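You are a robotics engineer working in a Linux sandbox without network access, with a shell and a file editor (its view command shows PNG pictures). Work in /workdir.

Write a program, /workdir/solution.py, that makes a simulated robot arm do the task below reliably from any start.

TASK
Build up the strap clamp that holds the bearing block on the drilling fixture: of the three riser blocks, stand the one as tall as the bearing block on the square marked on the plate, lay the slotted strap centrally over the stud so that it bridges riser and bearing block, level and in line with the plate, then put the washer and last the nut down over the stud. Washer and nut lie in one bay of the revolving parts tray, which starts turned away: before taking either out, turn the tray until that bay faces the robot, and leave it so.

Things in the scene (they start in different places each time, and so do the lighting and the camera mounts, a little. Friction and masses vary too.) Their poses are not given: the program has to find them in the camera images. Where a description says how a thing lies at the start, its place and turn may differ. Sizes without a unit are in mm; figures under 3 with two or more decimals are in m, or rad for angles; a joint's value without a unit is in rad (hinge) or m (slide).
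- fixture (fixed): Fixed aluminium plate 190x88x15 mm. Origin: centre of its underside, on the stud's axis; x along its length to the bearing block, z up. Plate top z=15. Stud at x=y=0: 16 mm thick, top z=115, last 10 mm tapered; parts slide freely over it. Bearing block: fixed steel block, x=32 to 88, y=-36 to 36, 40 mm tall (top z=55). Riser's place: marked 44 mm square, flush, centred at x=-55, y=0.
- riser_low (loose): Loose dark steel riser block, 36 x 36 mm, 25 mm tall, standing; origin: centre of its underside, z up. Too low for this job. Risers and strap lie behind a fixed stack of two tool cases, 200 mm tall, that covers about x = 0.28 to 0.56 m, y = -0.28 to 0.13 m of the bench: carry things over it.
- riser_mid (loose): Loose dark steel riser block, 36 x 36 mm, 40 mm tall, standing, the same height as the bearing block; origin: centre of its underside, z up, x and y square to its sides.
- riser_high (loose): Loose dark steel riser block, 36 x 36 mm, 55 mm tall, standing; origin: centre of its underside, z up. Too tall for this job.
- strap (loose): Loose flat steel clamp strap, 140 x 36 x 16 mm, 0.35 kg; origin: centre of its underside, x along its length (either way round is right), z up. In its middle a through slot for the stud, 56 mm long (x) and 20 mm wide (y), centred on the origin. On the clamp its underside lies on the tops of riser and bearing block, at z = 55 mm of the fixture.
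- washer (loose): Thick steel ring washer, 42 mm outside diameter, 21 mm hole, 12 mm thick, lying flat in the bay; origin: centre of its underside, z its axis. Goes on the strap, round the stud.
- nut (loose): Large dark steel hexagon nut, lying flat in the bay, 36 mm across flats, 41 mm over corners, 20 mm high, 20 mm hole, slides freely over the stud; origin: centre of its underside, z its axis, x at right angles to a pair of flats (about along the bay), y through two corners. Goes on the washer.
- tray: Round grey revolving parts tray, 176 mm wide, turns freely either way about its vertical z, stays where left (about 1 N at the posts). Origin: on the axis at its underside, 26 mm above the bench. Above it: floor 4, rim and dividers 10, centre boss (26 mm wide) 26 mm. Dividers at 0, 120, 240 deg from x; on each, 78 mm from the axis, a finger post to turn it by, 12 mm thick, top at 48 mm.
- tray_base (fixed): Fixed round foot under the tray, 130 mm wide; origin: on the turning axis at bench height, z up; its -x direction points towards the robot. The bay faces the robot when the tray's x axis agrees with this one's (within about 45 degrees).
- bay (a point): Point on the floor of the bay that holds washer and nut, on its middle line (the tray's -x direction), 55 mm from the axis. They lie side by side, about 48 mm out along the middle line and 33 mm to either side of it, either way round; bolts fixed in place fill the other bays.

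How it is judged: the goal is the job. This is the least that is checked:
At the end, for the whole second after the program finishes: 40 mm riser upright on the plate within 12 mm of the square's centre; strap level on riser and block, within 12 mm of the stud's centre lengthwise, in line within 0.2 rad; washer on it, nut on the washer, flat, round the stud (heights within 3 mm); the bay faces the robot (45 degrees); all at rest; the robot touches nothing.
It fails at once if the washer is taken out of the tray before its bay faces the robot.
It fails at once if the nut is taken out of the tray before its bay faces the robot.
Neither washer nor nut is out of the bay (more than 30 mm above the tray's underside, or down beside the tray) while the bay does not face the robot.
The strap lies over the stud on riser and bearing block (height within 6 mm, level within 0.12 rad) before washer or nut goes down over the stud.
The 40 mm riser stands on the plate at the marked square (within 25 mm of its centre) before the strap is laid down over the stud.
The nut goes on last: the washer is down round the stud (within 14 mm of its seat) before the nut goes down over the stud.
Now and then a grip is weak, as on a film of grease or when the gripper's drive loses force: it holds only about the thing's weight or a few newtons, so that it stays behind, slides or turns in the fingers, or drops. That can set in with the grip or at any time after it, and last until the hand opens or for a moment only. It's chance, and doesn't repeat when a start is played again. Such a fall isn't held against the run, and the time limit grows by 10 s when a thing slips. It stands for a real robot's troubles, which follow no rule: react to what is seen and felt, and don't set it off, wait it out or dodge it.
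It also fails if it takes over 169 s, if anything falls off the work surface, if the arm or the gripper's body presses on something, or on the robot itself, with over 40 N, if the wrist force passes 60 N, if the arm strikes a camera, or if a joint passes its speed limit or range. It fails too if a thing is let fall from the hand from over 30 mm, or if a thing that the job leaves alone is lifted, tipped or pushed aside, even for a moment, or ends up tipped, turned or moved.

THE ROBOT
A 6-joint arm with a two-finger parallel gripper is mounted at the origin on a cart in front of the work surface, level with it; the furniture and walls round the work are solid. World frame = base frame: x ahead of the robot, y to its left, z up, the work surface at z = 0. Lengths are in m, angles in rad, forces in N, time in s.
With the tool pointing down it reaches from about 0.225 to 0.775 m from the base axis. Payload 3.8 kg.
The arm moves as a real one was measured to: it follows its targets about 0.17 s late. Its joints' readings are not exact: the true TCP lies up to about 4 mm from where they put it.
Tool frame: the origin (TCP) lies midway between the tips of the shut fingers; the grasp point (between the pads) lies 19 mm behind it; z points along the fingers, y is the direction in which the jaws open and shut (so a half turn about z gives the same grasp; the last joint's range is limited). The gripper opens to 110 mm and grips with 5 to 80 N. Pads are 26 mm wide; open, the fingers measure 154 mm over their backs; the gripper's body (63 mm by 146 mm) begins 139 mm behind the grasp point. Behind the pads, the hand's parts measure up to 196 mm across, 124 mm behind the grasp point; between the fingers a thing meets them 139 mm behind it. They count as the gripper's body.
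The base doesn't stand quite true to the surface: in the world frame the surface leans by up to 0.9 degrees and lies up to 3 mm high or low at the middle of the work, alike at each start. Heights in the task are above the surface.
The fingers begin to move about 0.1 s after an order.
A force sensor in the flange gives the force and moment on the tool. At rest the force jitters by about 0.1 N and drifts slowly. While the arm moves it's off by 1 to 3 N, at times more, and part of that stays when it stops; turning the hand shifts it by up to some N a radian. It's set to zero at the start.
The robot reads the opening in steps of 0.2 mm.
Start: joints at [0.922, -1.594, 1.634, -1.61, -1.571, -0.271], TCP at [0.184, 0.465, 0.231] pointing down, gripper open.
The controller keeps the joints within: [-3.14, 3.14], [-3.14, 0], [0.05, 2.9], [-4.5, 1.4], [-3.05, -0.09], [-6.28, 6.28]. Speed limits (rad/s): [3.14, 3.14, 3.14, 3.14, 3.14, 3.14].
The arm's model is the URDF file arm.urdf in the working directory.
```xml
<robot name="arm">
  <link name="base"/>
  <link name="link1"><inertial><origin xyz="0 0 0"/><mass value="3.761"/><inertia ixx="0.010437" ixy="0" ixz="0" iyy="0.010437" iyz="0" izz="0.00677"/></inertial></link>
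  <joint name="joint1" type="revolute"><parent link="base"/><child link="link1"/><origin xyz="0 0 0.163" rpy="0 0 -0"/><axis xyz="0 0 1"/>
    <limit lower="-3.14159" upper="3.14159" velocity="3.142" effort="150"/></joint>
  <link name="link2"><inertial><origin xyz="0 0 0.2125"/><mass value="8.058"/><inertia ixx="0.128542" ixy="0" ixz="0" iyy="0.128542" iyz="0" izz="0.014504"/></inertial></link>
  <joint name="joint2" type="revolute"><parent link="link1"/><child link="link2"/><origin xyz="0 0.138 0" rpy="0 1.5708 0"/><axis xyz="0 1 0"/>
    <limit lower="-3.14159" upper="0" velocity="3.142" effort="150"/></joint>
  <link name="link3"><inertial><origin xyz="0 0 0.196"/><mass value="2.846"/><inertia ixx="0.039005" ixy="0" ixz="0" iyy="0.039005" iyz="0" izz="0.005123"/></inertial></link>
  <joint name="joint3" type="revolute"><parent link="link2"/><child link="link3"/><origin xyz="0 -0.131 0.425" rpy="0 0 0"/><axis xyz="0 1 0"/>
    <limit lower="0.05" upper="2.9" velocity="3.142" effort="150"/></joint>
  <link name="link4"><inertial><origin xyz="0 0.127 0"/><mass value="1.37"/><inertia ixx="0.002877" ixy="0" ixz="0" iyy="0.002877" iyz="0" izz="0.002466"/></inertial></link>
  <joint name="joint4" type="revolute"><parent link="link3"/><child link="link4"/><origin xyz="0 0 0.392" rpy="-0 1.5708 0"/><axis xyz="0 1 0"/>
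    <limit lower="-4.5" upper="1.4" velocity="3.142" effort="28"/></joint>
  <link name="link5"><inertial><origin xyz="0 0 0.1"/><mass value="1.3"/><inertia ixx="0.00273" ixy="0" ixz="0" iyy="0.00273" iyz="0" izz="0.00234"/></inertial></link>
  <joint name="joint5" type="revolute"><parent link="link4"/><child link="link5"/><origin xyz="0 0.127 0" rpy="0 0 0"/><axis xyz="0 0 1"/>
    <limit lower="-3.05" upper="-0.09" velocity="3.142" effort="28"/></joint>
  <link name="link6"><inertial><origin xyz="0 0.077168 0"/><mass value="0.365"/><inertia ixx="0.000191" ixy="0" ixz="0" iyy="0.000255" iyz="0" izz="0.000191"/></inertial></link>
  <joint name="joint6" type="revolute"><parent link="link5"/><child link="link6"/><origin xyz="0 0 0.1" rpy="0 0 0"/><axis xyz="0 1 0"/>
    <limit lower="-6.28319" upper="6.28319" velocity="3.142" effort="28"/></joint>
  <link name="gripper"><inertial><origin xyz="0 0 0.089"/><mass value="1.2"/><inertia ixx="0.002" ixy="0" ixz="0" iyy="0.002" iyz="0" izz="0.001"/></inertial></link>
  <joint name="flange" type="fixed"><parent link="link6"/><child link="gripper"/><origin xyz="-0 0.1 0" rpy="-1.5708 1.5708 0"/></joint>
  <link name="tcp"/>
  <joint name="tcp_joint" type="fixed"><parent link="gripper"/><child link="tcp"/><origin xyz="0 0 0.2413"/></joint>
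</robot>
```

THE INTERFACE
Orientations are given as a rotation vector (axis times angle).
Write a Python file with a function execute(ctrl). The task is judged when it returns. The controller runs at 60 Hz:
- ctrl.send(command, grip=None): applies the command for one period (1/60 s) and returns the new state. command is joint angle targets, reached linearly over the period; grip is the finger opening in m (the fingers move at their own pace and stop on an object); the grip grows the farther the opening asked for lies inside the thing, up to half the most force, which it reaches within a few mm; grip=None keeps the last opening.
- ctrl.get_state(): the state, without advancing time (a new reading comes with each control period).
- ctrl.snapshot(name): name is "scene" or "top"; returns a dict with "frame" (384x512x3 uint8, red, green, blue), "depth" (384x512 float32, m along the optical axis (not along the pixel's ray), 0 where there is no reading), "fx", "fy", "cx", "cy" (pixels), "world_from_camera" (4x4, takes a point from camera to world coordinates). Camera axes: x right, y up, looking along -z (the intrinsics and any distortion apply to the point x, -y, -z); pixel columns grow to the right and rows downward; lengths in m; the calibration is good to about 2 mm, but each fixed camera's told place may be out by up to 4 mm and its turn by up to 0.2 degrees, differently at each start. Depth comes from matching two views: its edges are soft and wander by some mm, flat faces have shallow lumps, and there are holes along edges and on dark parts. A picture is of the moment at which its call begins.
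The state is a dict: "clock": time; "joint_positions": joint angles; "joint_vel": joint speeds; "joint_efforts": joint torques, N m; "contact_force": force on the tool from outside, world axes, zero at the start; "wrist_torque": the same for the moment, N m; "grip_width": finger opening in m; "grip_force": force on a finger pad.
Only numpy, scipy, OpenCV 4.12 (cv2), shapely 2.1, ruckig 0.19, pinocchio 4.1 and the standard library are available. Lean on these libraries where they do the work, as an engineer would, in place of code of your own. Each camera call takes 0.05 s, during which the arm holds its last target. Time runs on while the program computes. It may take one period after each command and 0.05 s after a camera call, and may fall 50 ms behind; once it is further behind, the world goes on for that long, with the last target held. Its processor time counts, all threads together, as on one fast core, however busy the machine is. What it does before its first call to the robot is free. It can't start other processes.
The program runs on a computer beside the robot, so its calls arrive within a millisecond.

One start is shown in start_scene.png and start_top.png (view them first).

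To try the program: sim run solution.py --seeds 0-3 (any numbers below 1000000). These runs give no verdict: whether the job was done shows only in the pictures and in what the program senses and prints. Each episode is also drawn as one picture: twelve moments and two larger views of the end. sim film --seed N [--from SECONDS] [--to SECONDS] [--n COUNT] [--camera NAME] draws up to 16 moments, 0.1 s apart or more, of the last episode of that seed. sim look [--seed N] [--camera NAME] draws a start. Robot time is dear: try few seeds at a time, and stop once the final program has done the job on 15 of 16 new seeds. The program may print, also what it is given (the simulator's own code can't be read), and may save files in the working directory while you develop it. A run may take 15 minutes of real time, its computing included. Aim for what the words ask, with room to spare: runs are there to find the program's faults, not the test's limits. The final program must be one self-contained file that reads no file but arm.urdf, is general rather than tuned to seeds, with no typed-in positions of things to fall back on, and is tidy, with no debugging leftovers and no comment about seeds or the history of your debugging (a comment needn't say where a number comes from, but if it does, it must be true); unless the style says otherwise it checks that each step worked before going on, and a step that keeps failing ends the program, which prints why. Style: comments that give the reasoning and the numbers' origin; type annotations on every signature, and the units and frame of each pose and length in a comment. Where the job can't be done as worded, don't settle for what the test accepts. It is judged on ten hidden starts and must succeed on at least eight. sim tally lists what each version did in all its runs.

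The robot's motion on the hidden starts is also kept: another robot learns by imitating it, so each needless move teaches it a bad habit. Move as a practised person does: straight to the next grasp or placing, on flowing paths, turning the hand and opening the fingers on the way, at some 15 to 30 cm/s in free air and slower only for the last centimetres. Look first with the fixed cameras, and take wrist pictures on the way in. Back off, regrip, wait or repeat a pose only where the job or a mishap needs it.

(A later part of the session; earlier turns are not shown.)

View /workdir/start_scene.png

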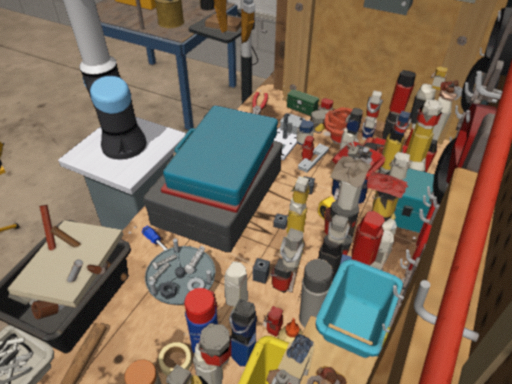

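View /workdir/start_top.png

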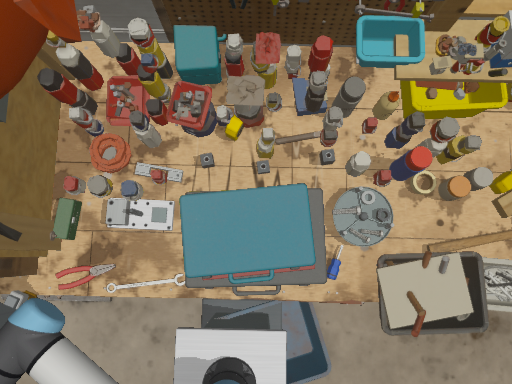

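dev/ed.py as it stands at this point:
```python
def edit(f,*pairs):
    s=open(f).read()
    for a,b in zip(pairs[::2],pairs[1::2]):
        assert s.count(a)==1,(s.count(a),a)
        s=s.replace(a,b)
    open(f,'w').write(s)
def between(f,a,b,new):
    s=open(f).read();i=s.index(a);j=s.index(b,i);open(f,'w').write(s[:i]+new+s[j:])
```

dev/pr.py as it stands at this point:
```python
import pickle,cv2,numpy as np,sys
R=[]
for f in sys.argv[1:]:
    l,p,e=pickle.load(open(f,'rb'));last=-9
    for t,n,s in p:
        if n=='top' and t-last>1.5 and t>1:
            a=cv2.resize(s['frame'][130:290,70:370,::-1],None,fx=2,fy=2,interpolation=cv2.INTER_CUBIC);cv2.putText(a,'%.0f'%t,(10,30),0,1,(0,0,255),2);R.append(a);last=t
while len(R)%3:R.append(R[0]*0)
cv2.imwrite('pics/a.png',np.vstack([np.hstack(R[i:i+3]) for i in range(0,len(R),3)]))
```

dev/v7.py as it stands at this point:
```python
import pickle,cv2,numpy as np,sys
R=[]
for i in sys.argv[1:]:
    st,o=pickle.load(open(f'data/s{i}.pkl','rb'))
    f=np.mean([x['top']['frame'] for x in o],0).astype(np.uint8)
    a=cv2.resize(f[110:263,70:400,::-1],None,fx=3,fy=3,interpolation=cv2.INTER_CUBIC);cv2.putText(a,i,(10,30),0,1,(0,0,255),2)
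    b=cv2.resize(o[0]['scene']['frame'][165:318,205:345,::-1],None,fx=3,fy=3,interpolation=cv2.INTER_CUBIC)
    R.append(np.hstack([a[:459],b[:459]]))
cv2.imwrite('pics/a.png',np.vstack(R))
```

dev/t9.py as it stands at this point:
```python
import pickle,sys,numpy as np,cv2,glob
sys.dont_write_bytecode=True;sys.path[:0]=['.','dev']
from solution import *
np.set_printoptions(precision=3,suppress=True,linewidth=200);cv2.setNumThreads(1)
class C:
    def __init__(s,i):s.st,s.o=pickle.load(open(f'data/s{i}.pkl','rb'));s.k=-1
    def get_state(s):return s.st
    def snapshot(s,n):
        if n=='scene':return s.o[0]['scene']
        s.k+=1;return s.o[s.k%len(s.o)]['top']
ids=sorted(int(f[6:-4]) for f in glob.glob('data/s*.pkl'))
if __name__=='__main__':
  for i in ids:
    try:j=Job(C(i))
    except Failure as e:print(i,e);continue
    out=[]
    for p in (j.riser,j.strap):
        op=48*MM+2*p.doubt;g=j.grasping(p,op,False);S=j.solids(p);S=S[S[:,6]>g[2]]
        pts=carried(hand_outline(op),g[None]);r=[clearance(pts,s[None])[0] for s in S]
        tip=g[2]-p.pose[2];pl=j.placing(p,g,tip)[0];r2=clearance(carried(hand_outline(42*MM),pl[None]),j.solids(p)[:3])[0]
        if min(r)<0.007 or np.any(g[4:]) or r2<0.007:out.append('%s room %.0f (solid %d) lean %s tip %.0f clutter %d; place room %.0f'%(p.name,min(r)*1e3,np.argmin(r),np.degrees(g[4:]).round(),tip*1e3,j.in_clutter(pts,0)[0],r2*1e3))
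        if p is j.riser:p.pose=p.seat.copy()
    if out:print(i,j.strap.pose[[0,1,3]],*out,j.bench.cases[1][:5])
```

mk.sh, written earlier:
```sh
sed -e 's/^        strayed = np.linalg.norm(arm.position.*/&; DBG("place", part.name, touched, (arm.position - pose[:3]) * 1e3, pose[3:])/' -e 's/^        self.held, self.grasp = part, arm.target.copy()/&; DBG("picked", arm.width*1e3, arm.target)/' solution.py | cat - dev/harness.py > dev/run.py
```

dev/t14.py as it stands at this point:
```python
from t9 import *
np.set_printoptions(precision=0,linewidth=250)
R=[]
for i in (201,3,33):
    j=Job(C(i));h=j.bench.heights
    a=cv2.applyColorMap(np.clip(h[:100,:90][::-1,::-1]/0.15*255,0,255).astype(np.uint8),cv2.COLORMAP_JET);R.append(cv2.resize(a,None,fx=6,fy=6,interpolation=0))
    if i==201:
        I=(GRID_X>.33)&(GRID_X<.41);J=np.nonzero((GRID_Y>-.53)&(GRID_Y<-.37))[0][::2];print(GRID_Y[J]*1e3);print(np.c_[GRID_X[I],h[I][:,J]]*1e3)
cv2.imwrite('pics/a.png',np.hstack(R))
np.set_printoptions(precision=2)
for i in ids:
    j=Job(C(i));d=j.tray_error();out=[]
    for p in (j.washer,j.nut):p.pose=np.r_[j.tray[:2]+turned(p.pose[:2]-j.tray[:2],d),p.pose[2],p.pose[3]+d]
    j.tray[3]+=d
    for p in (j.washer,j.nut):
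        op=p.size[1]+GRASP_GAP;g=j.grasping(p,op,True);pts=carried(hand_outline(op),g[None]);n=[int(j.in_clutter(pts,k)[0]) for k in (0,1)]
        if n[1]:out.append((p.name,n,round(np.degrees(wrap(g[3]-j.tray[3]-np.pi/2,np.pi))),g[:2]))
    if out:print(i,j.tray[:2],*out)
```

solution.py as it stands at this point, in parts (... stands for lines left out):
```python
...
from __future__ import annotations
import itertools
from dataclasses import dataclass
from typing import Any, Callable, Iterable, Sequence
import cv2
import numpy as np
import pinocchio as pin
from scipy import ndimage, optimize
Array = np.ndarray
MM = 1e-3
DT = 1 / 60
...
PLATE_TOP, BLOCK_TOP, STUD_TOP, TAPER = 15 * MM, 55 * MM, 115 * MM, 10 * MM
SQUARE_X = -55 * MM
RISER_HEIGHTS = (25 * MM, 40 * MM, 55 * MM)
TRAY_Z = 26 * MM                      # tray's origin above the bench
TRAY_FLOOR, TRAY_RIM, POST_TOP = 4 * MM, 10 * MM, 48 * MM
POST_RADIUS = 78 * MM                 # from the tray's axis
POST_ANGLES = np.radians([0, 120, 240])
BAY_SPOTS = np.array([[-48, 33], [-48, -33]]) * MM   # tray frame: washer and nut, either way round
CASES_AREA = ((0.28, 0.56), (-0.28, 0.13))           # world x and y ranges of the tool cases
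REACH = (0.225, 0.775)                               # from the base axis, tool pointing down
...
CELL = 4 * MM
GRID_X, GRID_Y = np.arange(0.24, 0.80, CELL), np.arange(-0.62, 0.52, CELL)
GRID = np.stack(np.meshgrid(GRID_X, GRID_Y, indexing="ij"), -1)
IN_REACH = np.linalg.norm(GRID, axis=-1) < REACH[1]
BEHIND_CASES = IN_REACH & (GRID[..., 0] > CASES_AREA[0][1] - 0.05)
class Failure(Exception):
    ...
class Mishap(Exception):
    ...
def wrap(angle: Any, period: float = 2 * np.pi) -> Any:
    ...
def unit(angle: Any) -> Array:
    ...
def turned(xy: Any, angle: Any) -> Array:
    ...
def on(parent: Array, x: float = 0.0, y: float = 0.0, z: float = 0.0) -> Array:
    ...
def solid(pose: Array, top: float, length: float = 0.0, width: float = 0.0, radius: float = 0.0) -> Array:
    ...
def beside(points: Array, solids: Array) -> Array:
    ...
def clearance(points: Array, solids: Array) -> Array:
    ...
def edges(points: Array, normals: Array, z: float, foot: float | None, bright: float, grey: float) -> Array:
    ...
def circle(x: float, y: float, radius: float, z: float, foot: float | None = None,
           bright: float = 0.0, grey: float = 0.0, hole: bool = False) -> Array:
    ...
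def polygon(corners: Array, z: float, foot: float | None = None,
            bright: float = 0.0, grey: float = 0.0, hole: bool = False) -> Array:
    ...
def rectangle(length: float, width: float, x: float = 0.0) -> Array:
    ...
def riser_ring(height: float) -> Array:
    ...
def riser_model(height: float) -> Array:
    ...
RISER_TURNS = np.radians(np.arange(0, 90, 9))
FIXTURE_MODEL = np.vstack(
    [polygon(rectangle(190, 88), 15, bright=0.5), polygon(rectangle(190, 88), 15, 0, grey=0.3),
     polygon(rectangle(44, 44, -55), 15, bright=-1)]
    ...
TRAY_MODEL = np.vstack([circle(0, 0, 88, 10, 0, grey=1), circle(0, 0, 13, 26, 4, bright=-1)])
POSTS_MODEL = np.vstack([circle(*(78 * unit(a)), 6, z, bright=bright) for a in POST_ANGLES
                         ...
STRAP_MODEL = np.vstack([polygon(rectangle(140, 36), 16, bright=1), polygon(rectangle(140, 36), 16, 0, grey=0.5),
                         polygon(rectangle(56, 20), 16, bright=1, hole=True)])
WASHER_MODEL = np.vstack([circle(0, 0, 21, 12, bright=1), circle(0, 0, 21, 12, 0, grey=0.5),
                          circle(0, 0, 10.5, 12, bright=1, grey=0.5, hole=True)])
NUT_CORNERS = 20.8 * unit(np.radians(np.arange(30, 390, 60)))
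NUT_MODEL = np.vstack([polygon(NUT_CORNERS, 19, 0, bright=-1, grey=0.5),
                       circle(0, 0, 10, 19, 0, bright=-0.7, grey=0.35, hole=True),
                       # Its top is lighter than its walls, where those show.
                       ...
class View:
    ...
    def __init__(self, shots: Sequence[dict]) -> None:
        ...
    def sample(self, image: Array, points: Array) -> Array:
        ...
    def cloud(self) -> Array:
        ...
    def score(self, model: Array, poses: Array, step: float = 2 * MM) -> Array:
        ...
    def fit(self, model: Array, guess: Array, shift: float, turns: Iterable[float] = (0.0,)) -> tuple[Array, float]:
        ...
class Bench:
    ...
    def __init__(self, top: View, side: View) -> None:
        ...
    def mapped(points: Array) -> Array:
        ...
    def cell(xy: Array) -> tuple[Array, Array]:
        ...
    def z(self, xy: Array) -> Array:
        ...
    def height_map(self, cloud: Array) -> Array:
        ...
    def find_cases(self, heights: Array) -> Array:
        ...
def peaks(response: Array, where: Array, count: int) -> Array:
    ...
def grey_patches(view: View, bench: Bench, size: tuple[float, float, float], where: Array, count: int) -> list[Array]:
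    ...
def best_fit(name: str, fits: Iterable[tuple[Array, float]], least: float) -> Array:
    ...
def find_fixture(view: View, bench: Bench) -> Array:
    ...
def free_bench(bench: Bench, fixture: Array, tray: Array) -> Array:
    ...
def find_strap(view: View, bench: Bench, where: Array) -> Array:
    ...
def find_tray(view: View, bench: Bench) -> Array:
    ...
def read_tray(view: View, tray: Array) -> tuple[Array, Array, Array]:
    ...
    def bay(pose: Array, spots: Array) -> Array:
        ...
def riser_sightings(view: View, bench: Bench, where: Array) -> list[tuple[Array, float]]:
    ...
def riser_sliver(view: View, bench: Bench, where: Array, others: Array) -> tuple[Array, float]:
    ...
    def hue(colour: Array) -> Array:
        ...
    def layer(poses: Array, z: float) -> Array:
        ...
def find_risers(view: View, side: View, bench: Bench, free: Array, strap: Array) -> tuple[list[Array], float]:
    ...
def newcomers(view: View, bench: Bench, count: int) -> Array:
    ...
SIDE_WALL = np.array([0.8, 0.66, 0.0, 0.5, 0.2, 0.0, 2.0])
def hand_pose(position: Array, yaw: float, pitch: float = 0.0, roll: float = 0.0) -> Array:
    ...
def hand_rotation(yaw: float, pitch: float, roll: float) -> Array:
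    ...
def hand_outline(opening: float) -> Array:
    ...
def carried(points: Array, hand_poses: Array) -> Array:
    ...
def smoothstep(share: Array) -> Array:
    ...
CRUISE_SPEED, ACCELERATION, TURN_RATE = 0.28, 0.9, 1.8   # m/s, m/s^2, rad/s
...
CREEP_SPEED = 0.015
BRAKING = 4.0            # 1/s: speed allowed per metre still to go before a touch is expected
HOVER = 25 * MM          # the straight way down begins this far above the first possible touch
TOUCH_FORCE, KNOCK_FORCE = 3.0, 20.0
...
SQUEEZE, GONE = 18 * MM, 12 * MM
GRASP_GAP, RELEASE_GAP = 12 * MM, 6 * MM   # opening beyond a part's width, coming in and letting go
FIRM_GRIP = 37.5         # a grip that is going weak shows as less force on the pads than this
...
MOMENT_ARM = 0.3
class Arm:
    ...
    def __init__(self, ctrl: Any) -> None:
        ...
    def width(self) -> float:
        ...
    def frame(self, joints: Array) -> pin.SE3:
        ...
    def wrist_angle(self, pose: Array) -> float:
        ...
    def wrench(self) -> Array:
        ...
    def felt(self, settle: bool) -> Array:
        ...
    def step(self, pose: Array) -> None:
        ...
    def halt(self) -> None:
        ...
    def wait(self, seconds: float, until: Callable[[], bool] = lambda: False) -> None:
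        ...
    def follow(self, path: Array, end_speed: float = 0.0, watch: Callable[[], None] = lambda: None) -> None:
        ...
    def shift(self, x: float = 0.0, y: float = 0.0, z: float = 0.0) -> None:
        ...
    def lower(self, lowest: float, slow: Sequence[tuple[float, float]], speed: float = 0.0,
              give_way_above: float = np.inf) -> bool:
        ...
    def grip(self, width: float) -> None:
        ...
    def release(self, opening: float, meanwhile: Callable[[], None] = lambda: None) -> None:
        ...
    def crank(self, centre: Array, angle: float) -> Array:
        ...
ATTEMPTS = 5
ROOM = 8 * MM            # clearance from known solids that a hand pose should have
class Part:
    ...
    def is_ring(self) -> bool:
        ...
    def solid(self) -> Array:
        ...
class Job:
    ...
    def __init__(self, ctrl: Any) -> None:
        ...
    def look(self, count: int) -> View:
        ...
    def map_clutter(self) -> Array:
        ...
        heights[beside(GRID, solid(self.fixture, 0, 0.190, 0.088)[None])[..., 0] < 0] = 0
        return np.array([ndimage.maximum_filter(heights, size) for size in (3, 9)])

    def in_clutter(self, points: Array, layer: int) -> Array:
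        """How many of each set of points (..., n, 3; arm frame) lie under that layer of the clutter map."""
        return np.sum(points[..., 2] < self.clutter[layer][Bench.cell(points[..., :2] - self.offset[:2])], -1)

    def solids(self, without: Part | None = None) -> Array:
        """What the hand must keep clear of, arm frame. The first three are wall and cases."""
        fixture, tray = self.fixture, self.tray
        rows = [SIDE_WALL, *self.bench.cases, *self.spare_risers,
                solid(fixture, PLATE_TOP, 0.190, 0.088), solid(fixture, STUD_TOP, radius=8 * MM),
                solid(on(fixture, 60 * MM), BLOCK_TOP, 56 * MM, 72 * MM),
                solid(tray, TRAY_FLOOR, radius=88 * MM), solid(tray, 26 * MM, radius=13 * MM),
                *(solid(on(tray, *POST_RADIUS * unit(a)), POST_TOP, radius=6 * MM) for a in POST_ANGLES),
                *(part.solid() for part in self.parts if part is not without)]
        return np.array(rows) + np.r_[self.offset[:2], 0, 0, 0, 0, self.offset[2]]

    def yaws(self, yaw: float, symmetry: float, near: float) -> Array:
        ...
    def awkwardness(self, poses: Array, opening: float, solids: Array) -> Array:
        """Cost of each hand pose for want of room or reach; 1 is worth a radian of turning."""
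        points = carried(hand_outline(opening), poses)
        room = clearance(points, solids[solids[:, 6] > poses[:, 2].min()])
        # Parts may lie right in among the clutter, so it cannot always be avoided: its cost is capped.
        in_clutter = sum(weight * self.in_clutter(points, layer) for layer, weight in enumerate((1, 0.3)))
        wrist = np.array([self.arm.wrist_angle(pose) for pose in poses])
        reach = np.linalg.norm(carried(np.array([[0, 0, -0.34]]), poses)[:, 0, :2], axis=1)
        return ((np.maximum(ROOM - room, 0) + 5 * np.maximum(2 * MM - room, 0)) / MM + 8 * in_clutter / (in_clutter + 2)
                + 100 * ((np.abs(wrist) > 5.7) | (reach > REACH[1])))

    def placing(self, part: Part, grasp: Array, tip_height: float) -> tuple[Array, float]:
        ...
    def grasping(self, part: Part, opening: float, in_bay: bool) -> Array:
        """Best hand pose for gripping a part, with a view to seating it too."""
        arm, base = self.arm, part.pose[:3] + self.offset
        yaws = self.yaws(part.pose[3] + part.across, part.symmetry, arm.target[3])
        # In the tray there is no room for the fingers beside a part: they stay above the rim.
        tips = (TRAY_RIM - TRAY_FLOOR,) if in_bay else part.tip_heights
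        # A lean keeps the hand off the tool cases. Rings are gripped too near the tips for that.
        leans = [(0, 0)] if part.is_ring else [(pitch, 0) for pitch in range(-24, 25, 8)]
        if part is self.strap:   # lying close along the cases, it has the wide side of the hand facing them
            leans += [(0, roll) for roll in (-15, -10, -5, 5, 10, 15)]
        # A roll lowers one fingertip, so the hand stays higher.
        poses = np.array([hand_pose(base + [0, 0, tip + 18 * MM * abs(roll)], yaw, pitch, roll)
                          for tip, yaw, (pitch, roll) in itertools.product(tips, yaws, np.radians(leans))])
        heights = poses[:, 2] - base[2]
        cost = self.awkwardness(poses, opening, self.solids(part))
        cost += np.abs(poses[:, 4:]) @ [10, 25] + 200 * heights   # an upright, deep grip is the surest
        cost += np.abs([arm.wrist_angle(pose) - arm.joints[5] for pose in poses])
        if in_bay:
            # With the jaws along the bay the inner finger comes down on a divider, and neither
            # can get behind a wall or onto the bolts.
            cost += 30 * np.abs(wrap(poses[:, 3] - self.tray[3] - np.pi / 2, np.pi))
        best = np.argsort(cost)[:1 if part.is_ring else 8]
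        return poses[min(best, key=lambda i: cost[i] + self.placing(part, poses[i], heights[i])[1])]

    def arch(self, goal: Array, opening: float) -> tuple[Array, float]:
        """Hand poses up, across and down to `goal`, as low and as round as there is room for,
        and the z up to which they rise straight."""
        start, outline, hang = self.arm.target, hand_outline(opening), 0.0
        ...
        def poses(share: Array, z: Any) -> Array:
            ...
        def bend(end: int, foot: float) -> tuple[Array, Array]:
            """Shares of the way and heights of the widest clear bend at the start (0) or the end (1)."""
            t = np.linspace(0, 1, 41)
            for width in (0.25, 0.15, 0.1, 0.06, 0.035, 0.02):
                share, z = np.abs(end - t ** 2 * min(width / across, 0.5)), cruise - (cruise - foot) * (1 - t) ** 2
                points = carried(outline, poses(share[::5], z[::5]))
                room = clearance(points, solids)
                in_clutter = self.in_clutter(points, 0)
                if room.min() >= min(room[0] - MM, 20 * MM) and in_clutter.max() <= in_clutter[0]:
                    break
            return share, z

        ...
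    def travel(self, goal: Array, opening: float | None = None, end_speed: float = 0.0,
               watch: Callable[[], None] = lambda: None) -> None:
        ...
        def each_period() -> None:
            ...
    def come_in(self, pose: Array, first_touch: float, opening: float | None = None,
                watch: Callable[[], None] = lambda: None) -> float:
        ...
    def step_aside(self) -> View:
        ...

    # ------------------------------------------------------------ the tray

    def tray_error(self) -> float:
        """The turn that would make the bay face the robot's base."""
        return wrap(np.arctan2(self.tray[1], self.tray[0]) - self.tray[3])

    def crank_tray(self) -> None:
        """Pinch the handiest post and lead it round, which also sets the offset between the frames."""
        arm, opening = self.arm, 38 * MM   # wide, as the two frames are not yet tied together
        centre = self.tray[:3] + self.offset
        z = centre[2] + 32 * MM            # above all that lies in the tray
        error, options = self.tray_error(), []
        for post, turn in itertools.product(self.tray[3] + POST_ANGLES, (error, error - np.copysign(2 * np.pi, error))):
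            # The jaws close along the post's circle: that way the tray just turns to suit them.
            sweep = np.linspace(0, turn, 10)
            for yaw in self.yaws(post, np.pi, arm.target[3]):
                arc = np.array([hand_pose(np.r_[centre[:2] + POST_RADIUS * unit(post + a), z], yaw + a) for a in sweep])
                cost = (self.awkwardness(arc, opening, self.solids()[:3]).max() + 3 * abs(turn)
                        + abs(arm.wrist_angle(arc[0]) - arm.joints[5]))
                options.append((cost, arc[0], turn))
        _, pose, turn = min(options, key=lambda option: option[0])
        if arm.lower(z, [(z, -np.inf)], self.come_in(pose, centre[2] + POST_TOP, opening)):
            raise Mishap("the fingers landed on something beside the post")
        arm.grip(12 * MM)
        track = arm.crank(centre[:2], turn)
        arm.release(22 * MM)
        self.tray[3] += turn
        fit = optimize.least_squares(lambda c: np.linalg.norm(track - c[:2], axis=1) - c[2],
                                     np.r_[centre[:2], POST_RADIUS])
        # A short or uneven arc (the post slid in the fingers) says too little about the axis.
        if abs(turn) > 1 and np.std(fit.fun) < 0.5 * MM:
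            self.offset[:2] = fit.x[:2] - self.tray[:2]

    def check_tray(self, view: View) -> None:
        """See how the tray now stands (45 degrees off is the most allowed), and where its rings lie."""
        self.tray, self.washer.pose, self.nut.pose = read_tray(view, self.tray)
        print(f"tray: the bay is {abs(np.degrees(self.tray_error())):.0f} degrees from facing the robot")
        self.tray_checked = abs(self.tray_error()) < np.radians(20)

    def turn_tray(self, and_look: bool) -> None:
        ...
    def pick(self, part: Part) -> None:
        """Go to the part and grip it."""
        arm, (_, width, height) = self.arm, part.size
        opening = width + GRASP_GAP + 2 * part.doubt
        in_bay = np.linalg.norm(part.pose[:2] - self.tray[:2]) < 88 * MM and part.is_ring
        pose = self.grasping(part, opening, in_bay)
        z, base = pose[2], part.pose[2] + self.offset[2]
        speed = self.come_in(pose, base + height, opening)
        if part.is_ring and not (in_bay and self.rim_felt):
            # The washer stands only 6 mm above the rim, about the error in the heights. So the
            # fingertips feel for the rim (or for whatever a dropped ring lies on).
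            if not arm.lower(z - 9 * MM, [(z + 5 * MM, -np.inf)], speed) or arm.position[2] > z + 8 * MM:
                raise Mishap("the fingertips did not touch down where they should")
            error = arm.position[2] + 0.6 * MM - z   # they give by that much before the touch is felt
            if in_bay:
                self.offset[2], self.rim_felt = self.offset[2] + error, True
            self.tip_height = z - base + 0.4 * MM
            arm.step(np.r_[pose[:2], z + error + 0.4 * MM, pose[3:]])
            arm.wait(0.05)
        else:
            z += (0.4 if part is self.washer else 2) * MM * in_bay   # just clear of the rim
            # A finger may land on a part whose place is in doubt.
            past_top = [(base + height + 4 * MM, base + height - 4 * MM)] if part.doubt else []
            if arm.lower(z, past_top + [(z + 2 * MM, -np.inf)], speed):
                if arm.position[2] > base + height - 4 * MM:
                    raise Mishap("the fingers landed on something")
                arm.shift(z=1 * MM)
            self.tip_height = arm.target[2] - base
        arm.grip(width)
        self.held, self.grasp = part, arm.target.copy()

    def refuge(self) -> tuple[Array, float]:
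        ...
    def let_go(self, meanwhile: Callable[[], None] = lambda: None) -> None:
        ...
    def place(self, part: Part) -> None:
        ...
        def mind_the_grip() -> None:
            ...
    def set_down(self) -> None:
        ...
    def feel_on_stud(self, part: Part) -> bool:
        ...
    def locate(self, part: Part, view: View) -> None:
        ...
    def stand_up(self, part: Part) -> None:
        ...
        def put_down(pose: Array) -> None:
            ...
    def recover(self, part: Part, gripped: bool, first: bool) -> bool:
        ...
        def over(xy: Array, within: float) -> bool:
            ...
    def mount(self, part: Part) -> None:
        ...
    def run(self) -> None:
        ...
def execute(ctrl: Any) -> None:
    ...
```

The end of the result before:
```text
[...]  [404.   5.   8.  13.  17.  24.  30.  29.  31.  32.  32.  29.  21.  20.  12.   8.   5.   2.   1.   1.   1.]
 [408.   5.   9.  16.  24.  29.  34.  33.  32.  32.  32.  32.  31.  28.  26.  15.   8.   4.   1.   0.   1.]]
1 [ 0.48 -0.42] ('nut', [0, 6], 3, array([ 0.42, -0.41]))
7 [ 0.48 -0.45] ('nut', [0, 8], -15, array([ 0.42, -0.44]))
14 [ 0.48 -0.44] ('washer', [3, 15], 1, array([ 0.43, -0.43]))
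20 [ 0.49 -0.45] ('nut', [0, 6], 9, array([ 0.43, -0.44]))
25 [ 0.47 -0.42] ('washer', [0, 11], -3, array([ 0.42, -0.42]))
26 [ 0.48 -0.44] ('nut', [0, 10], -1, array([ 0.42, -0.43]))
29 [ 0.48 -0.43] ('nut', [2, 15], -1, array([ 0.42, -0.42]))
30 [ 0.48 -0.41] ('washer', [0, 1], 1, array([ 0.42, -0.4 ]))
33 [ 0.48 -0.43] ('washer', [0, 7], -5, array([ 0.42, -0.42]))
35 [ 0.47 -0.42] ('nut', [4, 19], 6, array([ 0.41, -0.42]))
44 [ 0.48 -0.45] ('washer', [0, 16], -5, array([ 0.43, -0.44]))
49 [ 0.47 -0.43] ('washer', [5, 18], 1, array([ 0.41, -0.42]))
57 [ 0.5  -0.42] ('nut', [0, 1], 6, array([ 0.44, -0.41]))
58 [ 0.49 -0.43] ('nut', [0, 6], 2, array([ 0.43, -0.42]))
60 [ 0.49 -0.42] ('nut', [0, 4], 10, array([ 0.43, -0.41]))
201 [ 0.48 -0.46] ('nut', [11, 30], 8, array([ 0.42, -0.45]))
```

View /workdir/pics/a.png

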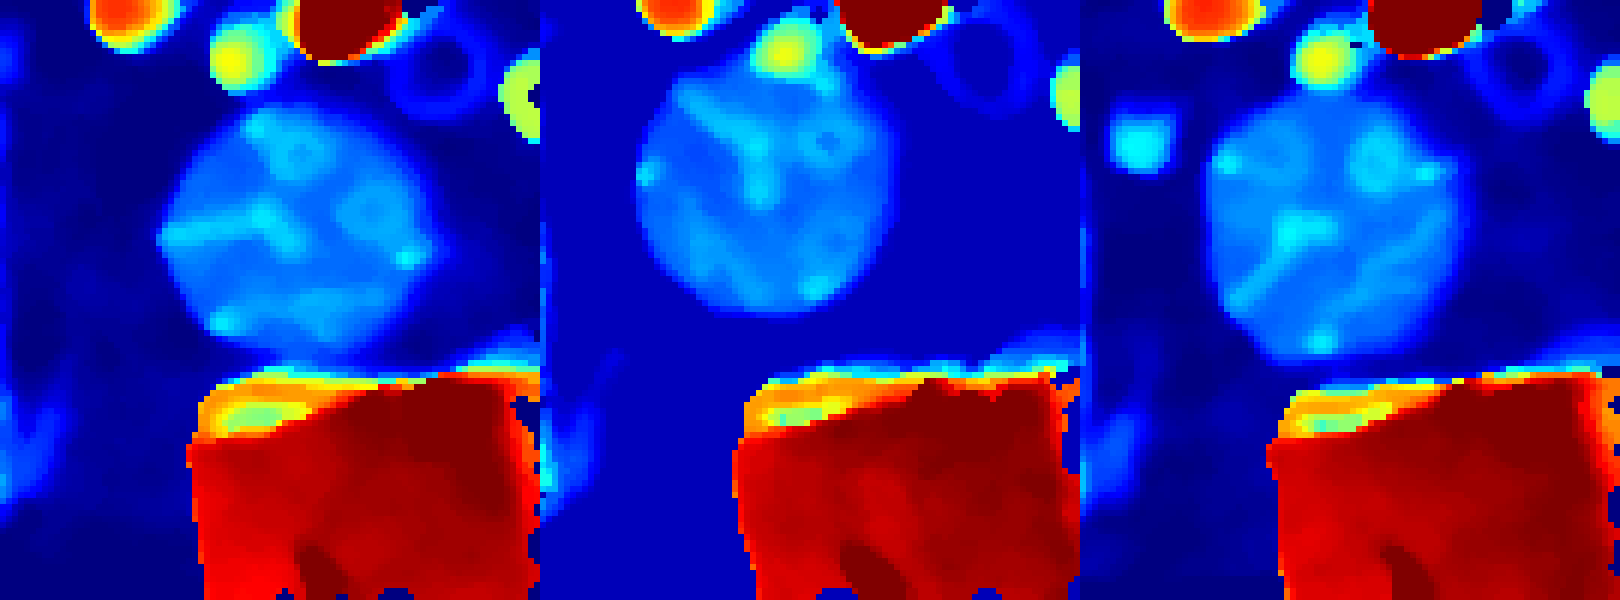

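```bash
cd /workdir; python3 - <<'E'
import sys;sys.path.insert(0,'dev')
from ed import *
edit('solution.py','''    def crank_tray(self) -> None:
''','''    def tray_turn(self) -> float:
        """The turn to make: the bay faces the robot as squarely as leaves the hand room at both rings."""
        def crowding(turn: float) -> int:
            tray = self.tray + np.r_[self.offset, turn]
            poses = np.array([hand_pose(on(tray, *spot, TRAY_RIM)[:3], tray[3] + np.pi / 2) for spot in BAY_SPOTS])
            return self.in_clutter(carried(hand_outline(42 * MM + GRASP_GAP), poses), 0).sum()

        return min(wrap(self.tray_error() + np.radians([0, -5, 5, -10, 10, -15, 15])), key=crowding)

    def crank_tray(self) -> None:
''','''        error, options = self.tray_error(), []
''','''        short, options = self.tray_turn(), []
''','(error, error - np.copysign(2 * np.pi, error))','(short, short - np.copysign(2 * np.pi, short))','< np.radians(20)','< np.radians(25)')
edit('dev/t14.py','d=j.tray_error();out=[]','d=j.tray_turn();dev=round(np.degrees(wrap(d-j.tray_error())));out=[]','if out:print(i,','if out or dev:print(i,dev,')
E
OMP_NUM_THREADS=1 python3 dev/t14.py | tail -22;  awk 'length>120{print FILENAME": "FNR": "$0}' solution.py
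```

```text
 [388.  34.  34.  24.  32.  34.  43.  61.  61.  61.  60.  81.  81.  74.  32.  16.   7.   6.   5.   5.   4.]
 [392.  18.  19.  20.  24.  32.  32.  34.  41.  45.  58.  59.  58.  23.  13.   8.   6.   5.   2.   3.   3.]
 [396.   7.   9.  14.  17.  22.  24.  28.  32.  38.  41.  30.  20.  14.   9.   6.   5.   3.   2.   2.   3.]
 [400.   5.   8.  13.  17.  22.  24.  28.  29.  32.  32.  26.  20.  14.   9.   6.   5.   2.   2.   1.   1.]
 [404.   5.   8.  13.  17.  24.  30.  29.  31.  32.  32.  29.  21.  20.  12.   8.   5.   2.   1.   1.   1.]
 [408.   5.   9.  16.  24.  29.  34.  33.  32.  32.  32.  32.  31.  28.  26.  15.   8.   4.   1.   0.   1.]]
1 0 [ 0.48 -0.42] ('nut', [0, 6], 3, array([ 0.42, -0.41]))
7 -10 [ 0.48 -0.45]
14 -5 [ 0.48 -0.44] ('washer', [0, 6], 1, array([ 0.43, -0.43]))
20 0 [ 0.49 -0.45] ('nut', [0, 6], 9, array([ 0.43, -0.44]))
25 0 [ 0.47 -0.42] ('washer', [0, 11], -3, array([ 0.42, -0.42]))
26 -5 [ 0.48 -0.44] ('nut', [0, 6], -1, array([ 0.42, -0.42]))
29 -5 [ 0.48 -0.43] ('nut', [0, 9], -1, array([ 0.42, -0.42]))
30 0 [ 0.48 -0.41] ('washer', [0, 1], 1, array([ 0.42, -0.4 ]))
33 0 [ 0.48 -0.43] ('washer', [0, 7], -5, array([ 0.42, -0.42]))
35 0 [ 0.47 -0.42] ('nut', [4, 19], 6, array([ 0.41, -0.42]))
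44 -5 [ 0.48 -0.45] ('washer', [0, 12], -5, array([ 0.43, -0.44]))
49 -5 [ 0.47 -0.43] ('washer', [0, 13], 1, array([ 0.42, -0.42]))
57 0 [ 0.5  -0.42] ('nut', [0, 1], 6, array([ 0.44, -0.41]))
58 0 [ 0.49 -0.43] ('nut', [0, 6], 2, array([ 0.43, -0.42]))
60 0 [ 0.49 -0.42] ('nut', [0, 4], 10, array([ 0.43, -0.41]))
201 -15 [ 0.48 -0.46] ('nut', [3, 17], 8, array([ 0.42, -0.44]))
```

```bash
cd /workdir; python3 - <<'E'
import sys;sys.path.insert(0,'dev')
from ed import *
between('solution.py','        def crowding(turn','    def crank_tray(','''        def cost(aside: float) -> float:
            tray = self.tray + np.r_[self.offset, self.tray_error() + aside]
            poses = np.array([hand_pose(on(tray, *spot, TRAY_RIM)[:3], tray[3] + np.pi / 2) for spot in BAY_SPOTS])
            return self.crowding(carried(hand_outline(42 * MM + GRASP_GAP), poses)).sum() + 15 * abs(aside)

        return wrap(self.tray_error() + min(np.radians(np.arange(-15, 16, 5)), key=cost))

''')
edit('solution.py','''        in_clutter = sum(weight * self.in_clutter(points, layer) for layer, weight in enumerate((1, 0.3)))
''','''        crowding = self.crowding(points)
''','8 * in_clutter / (in_clutter + 2)','8 * crowding / (crowding + 2)',
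'''    def solids(self, without''','''    def crowding(self, points: Array) -> Array:
        """As `in_clutter`, with the points that are only near it counting for less."""
        return self.in_clutter(points, 0) + 0.3 * self.in_clutter(points, 1)

    def solids(self, without''')
E
OMP_NUM_THREADS=1 python3 dev/t14.py | tail -22 | grep -v '^ \[';  awk 'length>120{print FILENAME": "FNR": "$0}' solution.py; sh dev/mk.sh; sim run dev/run.py --seeds 201,54 | grep -v -e drawn -e printed
```

```text
1 -5 [ 0.48 -0.42] ('nut', [0, 5], 3, array([ 0.42, -0.41]))
7 -10 [ 0.48 -0.45]
14 -5 [ 0.48 -0.44] ('washer', [0, 6], 1, array([ 0.43, -0.43]))
15 -5 [ 0.48 -0.41]
20 0 [ 0.49 -0.45] ('nut', [0, 6], 9, array([ 0.43, -0.44]))
25 -10 [ 0.47 -0.42]
26 -15 [ 0.48 -0.44]
29 -15 [ 0.48 -0.43]
30 0 [ 0.48 -0.41] ('washer', [0, 1], 1, array([ 0.42, -0.4 ]))
33 0 [ 0.48 -0.43] ('washer', [0, 7], -5, array([ 0.42, -0.42]))
35 -15 [ 0.47 -0.42]
44 -15 [ 0.48 -0.45]
49 -15 [ 0.47 -0.43]
57 0 [ 0.5  -0.42] ('nut', [0, 1], 6, array([ 0.44, -0.41]))
58 -5 [ 0.49 -0.43]
60 0 [ 0.49 -0.42] ('nut', [0, 4], 10, array([ 0.43, -0.41]))
201 -15 [ 0.48 -0.46] ('nut', [3, 17], 8, array([ 0.42, -0.44]))
seed 201: ran (48.79 s, 0.36 s of it while the program computed)
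  peaks (forces smoothed over 0.04 s; joint_speed as a share of its limit): {'wrist_N': 12.14, 'joint_speed': 0.39}
    14.2 picked 34.0 [0.67  0.083 0.012 0.136 0.    0.   ]
    17.7 place riser True [ 0.223  0.098 -0.361] [1.601 0.    0.   ]
    riser: in place after 18 s
    21.1 picked 33.5 [0.594 0.077 0.008 1.553 0.    0.262]
    25.5 place strap True [ 0.749 -0.024  1.403] [1.601 0.    0.131]
    tray: the bay is 16 degrees from facing the robot
    strap: in place after 26 s
    30.5 picked 37.0 [ 0.479 -0.407  0.039  0.495  0.     0.   ]
    36.1 place washer True [ 0.324  0.228 -0.452] [1.744 0.    0.   ]
    washer: in place after 36 s
    40.8 picked 34.25 [ 0.424 -0.443  0.041  0.81   0.     0.   ]
    46.4 place nut True [ 0.368  0.804 -0.468] [2.162 0.    0.   ]
    nut: in place after 47 s
    weak at []
    data/run_23448095.pkl
seed 54: stopped at 28.64 s: the force at the wrist passed 60 N (28.64 s, 1.21 s of it while the program computed)
  peaks (forces smoothed over 0.04 s; joint_speed as a share of its limit): {'wrist_N': 72.38, 'joint_speed': 0.46}
    13.5 picked 34.0 [ 0.704 -0.062  0.013 -4.844  0.     0.   ]
    riser: the grip went weak
    16.5 picked 33.75 [ 0.703 -0.061  0.013 -4.844  0.     0.   ]
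    20.1 place riser True [0.37  0.074 0.582] [-4.686  0.     0.   ]
    riser: in place after 20 s
    strap: the fingers closed to 22 mm, not 36 mm
    weak at [13.6667]
    data/run_23433360.pkl
2 run
```

```bash
cd /workdir; python3 dev/lg.py data/run_23433360.pkl 22.4 24.6 5; python3 dev/lg.py data/run_23433360.pkl 28 29 3; python3 dev/pr.py data/run_23433360.pkl; python3 dev/v7.py 54; cp pics/a.png pics/b.png;  python3 dev/pr.py data/run_23433360.pkl; cat dev/lg.py
```

View /workdir/pics/b.png

View /workdir/pics/a.png

```text
22.40 [597.99  31.53  60.49] [596.1   34.48 102.01] F [-0.13  4.45 -0.08] M [2.39 0.44] g 48.0 48.0 0.0
22.48 [598.16  31.33  45.7 ] [597.42  32.74  79.88] F [ 0.36  5.42 -0.83] M [2.44 0.4 ] g 48.0 48.0 0.0
22.57 [598.18  31.31  34.64] [597.9   31.88  61.09] F [-1.5  4.9 -0.4] M [2.41 0.46] g 48.0 48.0 0.0
22.65 [598.18  31.31  26.54] [598.1   31.51  46.6 ] F [-0.2   4.53 -0.18] M [2.39 0.6 ] g 48.0 48.0 0.0
22.73 [598.18  31.31  20.8 ] [598.1   31.38  35.48] F [0.06 4.8  0.57] M [2.35 0.48] g 48.0 48.0 0.0
22.82 [598.18  31.31  16.74] [598.11  31.34  27.32] F [-0.31  5.05  0.09] M [2.31 0.48] g 48.0 48.0 0.0
22.90 [598.18  31.31  13.86] [598.11  31.32  21.43] F [0.2  6.18 0.5 ] M [2.3  0.56] g 48.0 48.0 0.0
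22.98 [598.18  31.31  11.82] [598.17  31.31  17.26] F [0.58 5.09 0.73] M [2.3  0.48] g 48.0 48.0 0.0
23.07 [598.18  31.31  10.38] [598.13  31.31  14.21] F [-0.52  4.71  0.02] M [2.21 0.59] g 48.0 48.0 0.0
23.15 [598.18  31.31   9.13] [598.14  31.31  12.07] F [-0.08  5.04  0.58] M [2.22 0.52] g 48.0 48.0 0.0
23.23 [598.18  31.31   8.63] [598.16  31.31  10.46] F [0.52 5.08 0.61] M [2.26 0.51] g 48.0 48.0 0.0
23.32 [598.18  31.31   8.63] [598.14  31.31   9.38] F [-0.34  4.9   0.37] M [2.23 0.47] g 18.0 48.0 0.0
23.40 [598.18  31.31   8.63] [598.15  31.31   8.9 ] F [-0.46  4.8   0.65] M [2.22 0.51] g 18.0 46.5 0.0
23.48 [598.18  31.31   8.63] [598.43  31.32   8.76] F [4.73 5.65 0.2 ] M [6.85 0.93] g 18.0 26.2 1.0
23.57 [598.18  31.31   8.63] [598.22  31.31   8.7 ] F [-0.71  4.86 -0.18] M [2.17 0.55] g 24.4 19.5 0.0
23.65 [598.18  31.31   8.63] [598.18  31.31   8.64] F [-0.56  4.81  0.2 ] M [2.24 0.58] g 30.4 20.5 0.0
23.73 [598.18  31.31   8.63] [598.18  31.31   8.63] F [-0.78  4.77 -0.04] M [2.23 0.59] g 36.4 26.5 0.0
23.82 [598.18  31.31   8.63] [598.18  31.31   8.63] F [-0.56  4.73 -0.1 ] M [2.22 0.58] g 42.0 32.2 0.0
23.90 [598.18  31.31   8.63] [598.18  31.31   8.63] F [-0.77  4.86 -0.18] M [2.24 0.57] g 42.0 38.2 0.0
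23.98 [598.18  31.31   9.75] [598.18  31.3    8.63] F [-0.78  4.85  0.29] M [2.24 0.59] g 42.0 41.2 0.0
24.07 [598.18  31.31  16.59] [598.08  31.32   9.21] F [-0.12  5.45 -0.16] M [2.3  0.59] g 42.0 42.0 0.0
24.15 [598.13  31.3   30.04] [597.95  31.34  12.6 ] F [-0.25  5.19 -1.63] M [2.35 0.67] g 42.0 42.0 0.0
24.23 [597.67  31.28  48.96] [597.89  31.33  20.95] F [-0.22  4.92 -1.66] M [2.52 0.64] g 42.0 42.0 0.0
24.32 [596.23  31.2   71.89] [597.77  31.3   34.9 ] F [-0.11  4.78 -1.24] M [2.44 0.66] g 42.0 42.0 0.0
24.40 [593.66  31.07  95.02] [597.24  31.22  53.75] F [ 0.54  5.27 -0.79] M [2.44 0.62] g 42.0 42.0 0.0
24.48 [589.74  30.86 117.95] [595.8   31.09  75.26] F [-0.48  5.08 -0.38] M [2.37 0.78] g 42.0 42.0 0.0
24.57 [584.19  30.57 140.54] [593.09  30.93  97.72] F [-0.56  5.24  0.2 ] M [2.44 0.68] g 42.0 42.0 0.0
28.01 [432.79  22.21 232.94] [389.51  19.37 234.51] F [-0.98  5.23  1.49] M [0.6  0.35] g 52.0 52.0 0.0
28.06 [446.36  22.88 232.3 ] [403.12  20.07 234.58] F [-0.95  4.19  1.56] M [0.79 0.5 ] g 52.0 52.0 0.0
28.11 [459.86  23.55 230.72] [416.77  20.77 234.51] F [-0.81  4.33  1.64] M [0.88 0.47] g 52.0 52.0 0.0
28.16 [473.21  24.21 228.07] [430.44  21.47 234.11] F [0.04 4.21 0.85] M [1.09 0.49] g 52.0 52.0 0.0
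28.21 [486.3   24.86 224.21] [444.08  22.16 233.09] F [-0.05  4.68  0.3 ] M [1.22 0.49] g 52.0 52.0 0.0
28.26 [498.98  25.48 219.04] [457.63  22.85 231.26] F [-0.47  5.33  1.16] M [1.41 0.49] g 52.0 52.0 0.0
28.31 [511.04  26.08 212.49] [470.99  23.54 228.4 ] F [-0.31  6.75  2.01] M [1.61 0.56] g 52.0 52.0 0.0
28.36 [522.26  26.63 204.5 ] [484.03  24.2  224.39] F [0.47 6.22 1.37] M [1.82 0.62] g 52.0 52.0 0.0
28.41 [532.49  27.14 195.23] [496.62  24.86 219.11] F [-0.27  4.54  1.23] M [1.97 0.59] g 52.0 52.0 0.0
28.46 [541.59  27.59 184.81] [508.56  25.49 212.49] F [-0.26  5.42  1.13] M [2.16 0.64] g 52.0 52.0 0.0
28.51 [549.47  27.98 173.42] [519.7   26.08 204.57] F [0.48 5.68 0.37] M [2.3  0.54] g 52.0 52.0 0.0
28.56 [556.19  28.31 161.31] [529.85  26.64 195.43] F [1.18 4.74 0.43] M [2.41 0.55] g 52.0 52.0 0.0
28.61 [561.82  28.59 148.64] [538.14  27.03 185.36] F [-28.56   3.96  46.95] M [-47.15  -1.61] g 52.0 52.2 24.5
import pickle,sys,glob,os,numpy as np,pinocchio as pin
np.set_printoptions(precision=2,suppress=True,linewidth=200)
M=pin.buildModelFromUrdf('arm.urdf');D=M.createData();F=M.getFrameId('tcp')
def fk(q):
    pin.framesForwardKinematics(M,D,np.array(q));return D.oMf[F].translation.copy()*1e3
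f=sys.argv[1] if sys.argv[1]!='-' else max(glob.glob('data/run_*'),key=os.path.getmtime)
log,pics,ev=pickle.load(open(f,'rb'));a,b,n=float(sys.argv[2]),float(sys.argv[3]),int(sys.argv[4])
for q,g,s in [l for l in log if a<=l[2]['clock']<=b][::n]:
    m=s['wrist_torque'];print('%.2f'%s['clock'],fk(q),fk(s['joint_positions']),'F',s['contact_force'],'M',np.array([-m[1],m[0]])/.3,'g %.1f %.1f %.1f'%(g*1e3,s['grip_width']*1e3,s['grip_force']))
```

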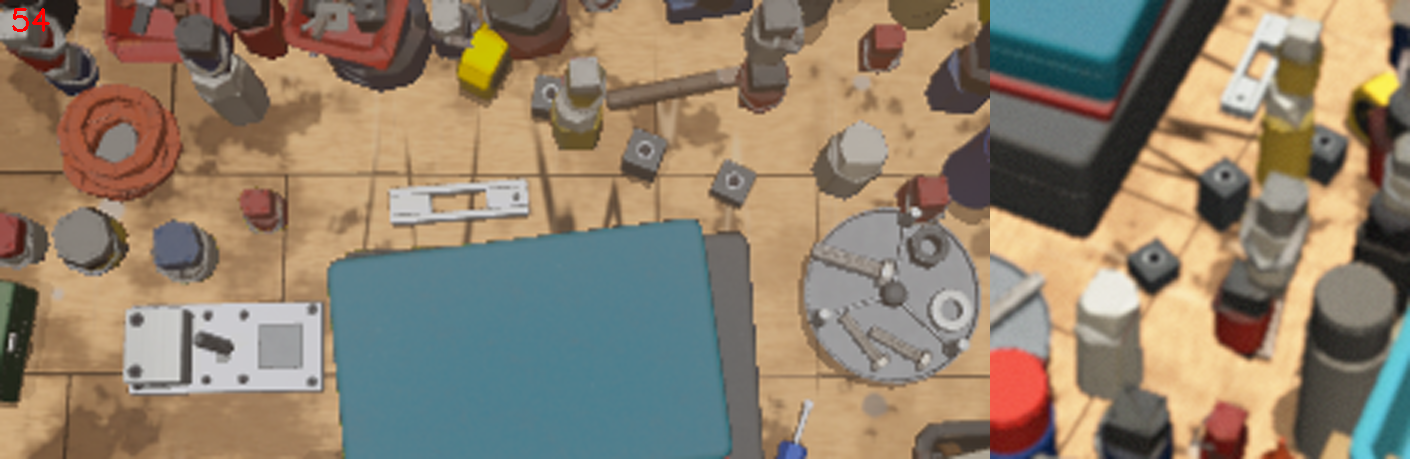

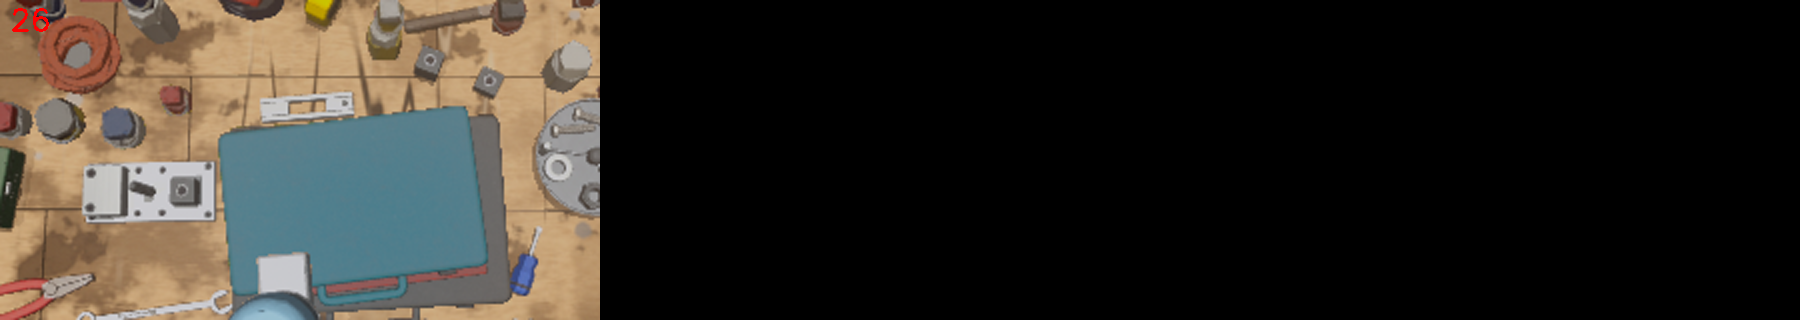

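```bash
cd /workdir; python3 - <<'E'
import sys;sys.path.insert(0,'dev')
from ed import *
edit('solution.py','''(0, roll) for roll in (-15, -10, -5, 5, 10, 15)]
        # A roll lowers one fingertip, so the hand stays higher.
        poses = np.array([hand_pose(base + [0, 0, tip + 18 * MM * abs(roll)], yaw, pitch, roll)
''','''(0, roll) for roll in range(-15, 16, 3) if roll]
        # A roll lowers one fingertip, whose outer edge is some 5 mm beyond its pad.
        poses = np.array([hand_pose(base + [0, 0, max(tip, (opening / 2 + 5 * MM) * abs(roll))], yaw, pitch, roll)
''',
'''        best = np.argsort(cost)[:1 if part.is_ring else 8]
        return poses[min(best, key=lambda i: cost[i] + self.placing(part, poses[i], heights[i])[1])]
''','''        best = np.argsort(cost)[:1 if part.is_ring else 8]
        pose = poses[min(best, key=lambda i: cost[i] + self.placing(part, poses[i], heights[i])[1])]
        # The cases' blurred edges make them look some mm larger than they are.
        if clearance(carried(hand_outline(opening), pose[None]), self.solids()[1:3])[0] < -4 * MM:
            raise Failure(f"the {part.name} lies too close to the tool cases for the hand")
        return pose
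''',
'''        if part.is_ring and not (in_bay and self.rim_felt):
            # The washer stands only 6 mm above the rim, about the error in the heights. So the
            # fingertips feel for the rim (or for whatever a dropped ring lies on).
''','''        if abs(pose[5]) > np.radians(7) or (part.is_ring and not (in_bay and self.rim_felt)):
            # The washer stands only 6 mm above the rim, about the error in the heights, and the
            # upper finger of a rolled hand has as little of the strap. So the fingertips feel for
            # the rim, or for whatever the part lies on.
''',
'''                if room.min() >= min(room[0] - MM, 20 * MM) and''','''                if room[1:].min() >= np.clip(room[0] - MM, 2 * MM, 20 * MM) and''')
E
OMP_NUM_THREADS=1 python3 dev/t9.py | grep strap | cut -c1-170;  awk 'length>120{print FILENAME": "FNR": "$0}' solution.py; sh dev/mk.sh; sim run dev/run.py --seeds 54,48 | grep -v -e drawn -e printed
```

```text
0 [0.611 0.132 1.519] strap room 6 (solid 1) lean [ 0. -9.] tip 5 clutter 3; place room 85 [ 0.433 -0.039  0.111  0.11   0.171]
2 [0.624 0.102 1.29 ] riser room 8 (solid 2) lean [8. 0.] tip 22 clutter 0; place room 86 strap room 9 (solid 2) lean [0. 3.] tip 4 clutter 0; place room 120 [ 0.431 -0.0
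3 [0.608 0.137 1.371] riser room 41 (solid 13) lean [8. 0.] tip 12 clutter 0; place room 62 strap room 8 (solid 1) lean [ 0. -6.] tip 4 clutter 0; place room 98 [ 0.435 -
8 [0.628 0.136 1.746] strap room 17 (solid 1) lean [-8.  0.] tip 4 clutter 0; place room 19 [ 0.433 -0.043  0.13   0.113  0.17 ]
11 [0.64  0.154 1.623] strap room 27 (solid 1) lean [0. 3.] tip 4 clutter 0; place room 86 [ 0.428 -0.042  0.121  0.112  0.172]
15 [0.585 0.113 1.641] strap room 6 (solid 1) lean [  0. -15.] tip 8 clutter 3; place room 89 [ 0.43  -0.04   0.122  0.11   0.17 ]
16 [0.612 0.206 2.166] strap room 22 (solid 1) lean [ 0. -3.] tip 4 clutter 0; place room 84 [ 0.43  -0.04   0.139  0.114  0.17 ]
33 [0.601 0.102 1.551] riser room 32 (solid 1) lean [8. 0.] tip 12 clutter 0; place room 28 strap room 4 (solid 1) lean [ 0. -6.] tip 4 clutter 0; place room 106 [ 0.431 
36 [0.647 0.165 1.849] strap room 27 (solid 1) lean [ 0. -3.] tip 4 clutter 0; place room 87 [ 0.43  -0.04   0.124  0.114  0.168]
37 [0.632 0.063 1.56 ] strap room 9 (solid 1) lean [16.  0.] tip 4 clutter 0; place room 45 [ 0.434 -0.038  0.117  0.11   0.168]
38 [0.652 0.091 1.346] riser room 21 (solid 1) lean [-16.   0.] tip 12 clutter 8; place room 9 strap room 19 (solid 1) lean [16.  0.] tip 4 clutter 0; place room 51 [ 0.4
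46 [0.636 0.147 1.299] strap room 13 (solid 1) lean [0. 3.] tip 4 clutter 0; place room 100 [ 0.434 -0.044  0.12   0.11   0.171]
47 [0.605 0.153 1.667] strap room 9 (solid 1) lean [ 0. -6.] tip 4 clutter 0; place room 109 [ 0.432 -0.043  0.114  0.111  0.175]
48 [0.588 0.131 1.586] strap room 4 (solid 1) lean [  0. -12.] tip 6 clutter 8; place room 97 [ 0.434 -0.046  0.121  0.11   0.172]
53 [0.626 0.133 1.455] strap room 4 (solid 4) lean [0. 3.] tip 4 clutter 0; place room 119 [ 0.431 -0.041  0.136  0.109  0.168]
54 [0.603 0.03  1.653] strap room 9 (solid 1) lean [ 0. 15.] tip 8 clutter 3; place room 83 [ 0.435 -0.042  0.12   0.11   0.169]
56 [0.65  0.162 1.592] riser room 10 (solid 2) lean [24.  0.] tip 12 clutter 0; place room 5 strap room 16 (solid 5) lean [0. 6.] tip 4 clutter 0; place room 100 [ 0.432 
59 [0.631 0.156 1.55 ] strap room 23 (solid 1) lean [0. 3.] tip 4 clutter 0; place room 108 [ 0.428 -0.044  0.118  0.109  0.171]
201 [0.594 0.081 1.553] strap room 7 (solid 1) lean [  0. -12.] tip 6 clutter 5; place room 82 [ 0.431 -0.042  0.122  0.11   0.172]
205 [0.615 0.124 1.435] strap room 2 (solid 1) lean [ 0. -3.] tip 4 clutter 0; place room 92 [ 0.43  -0.042  0.142  0.112  0.172]
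seed 54: ran (47.87 s, 0.43 s of it while the program computed)
  peaks (forces smoothed over 0.04 s; joint_speed as a share of its limit): {'wrist_N': 12.26, 'joint_speed': 0.46}
    13.5 picked 34.0 [ 0.704 -0.062  0.013 -4.844  0.     0.   ]
    17.1 place riser True [0.419 0.078 0.619] [-4.686  0.     0.   ]
    riser: in place after 17 s
    20.9 picked 34.25 [ 0.598  0.031  0.007 -4.63   0.     0.262]
    25.2 place strap True [3.195 0.027 1.081] [-4.686  0.     0.131]
    tray: the bay is 1 degrees from facing the robot
    strap: in place after 25 s
    30.1 picked 37.25 [ 0.485 -0.345  0.038 -5.283  0.     0.   ]
    35.4 place washer True [0.282 0.073 1.406] [-4.142  0.     0.   ]
    washer: in place after 36 s
    40.1 picked 33.5 [ 0.443 -0.396  0.04  -5.614  0.     0.   ]
    45.4 place nut True [0.247 0.072 1.27 ] [-4.361  0.     0.   ]
    nut: in place after 46 s
    weak at []
    data/run_23635036.pkl
seed 48: ran (49.12 s, 0.42 s of it while the program computed)
  peaks (forces smoothed over 0.04 s; joint_speed as a share of its limit): {'wrist_N': 9.6, 'joint_speed': 0.46}
    11.3 picked 34.0 [ 0.625 -0.264  0.014 -4.924 -0.279  0.   ]
    16.1 place riser True [0.132 0.02  1.38 ] [-1.515 -0.279  0.   ]
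    riser: in place after 16 s
    19.6 picked 34.25 [ 0.588  0.131  0.005 -1.555  0.    -0.209]
    23.6 place strap True [ 0.006 -0.016  0.966] [-1.515  0.    -0.105]
    tray: the bay is 0 degrees from facing the robot
    strap: in place after 24 s
    28.5 picked 37.0 [ 0.494 -0.339  0.038 -2.225  0.     0.   ]
    33.9 place washer True [0.203 0.046 1.06 ] [-0.427  0.     0.   ]
    washer: in place after 34 s
    38.7 picked 33.5 [ 0.453 -0.392  0.04  -2.041  0.     0.   ]
    nut: the grip went weak
    nut: it slipped out of the fingers
    41.3 picked 32.0 [ 0.453 -0.392  0.04  -2.041  0.     0.   ]
    46.7 place nut True [0.592 0.366 0.738] [-0.828  0.     0.   ]
    nut: in place after 47 s
    weak at [38.7667]
    data/run_23651880.pkl
2 run
```

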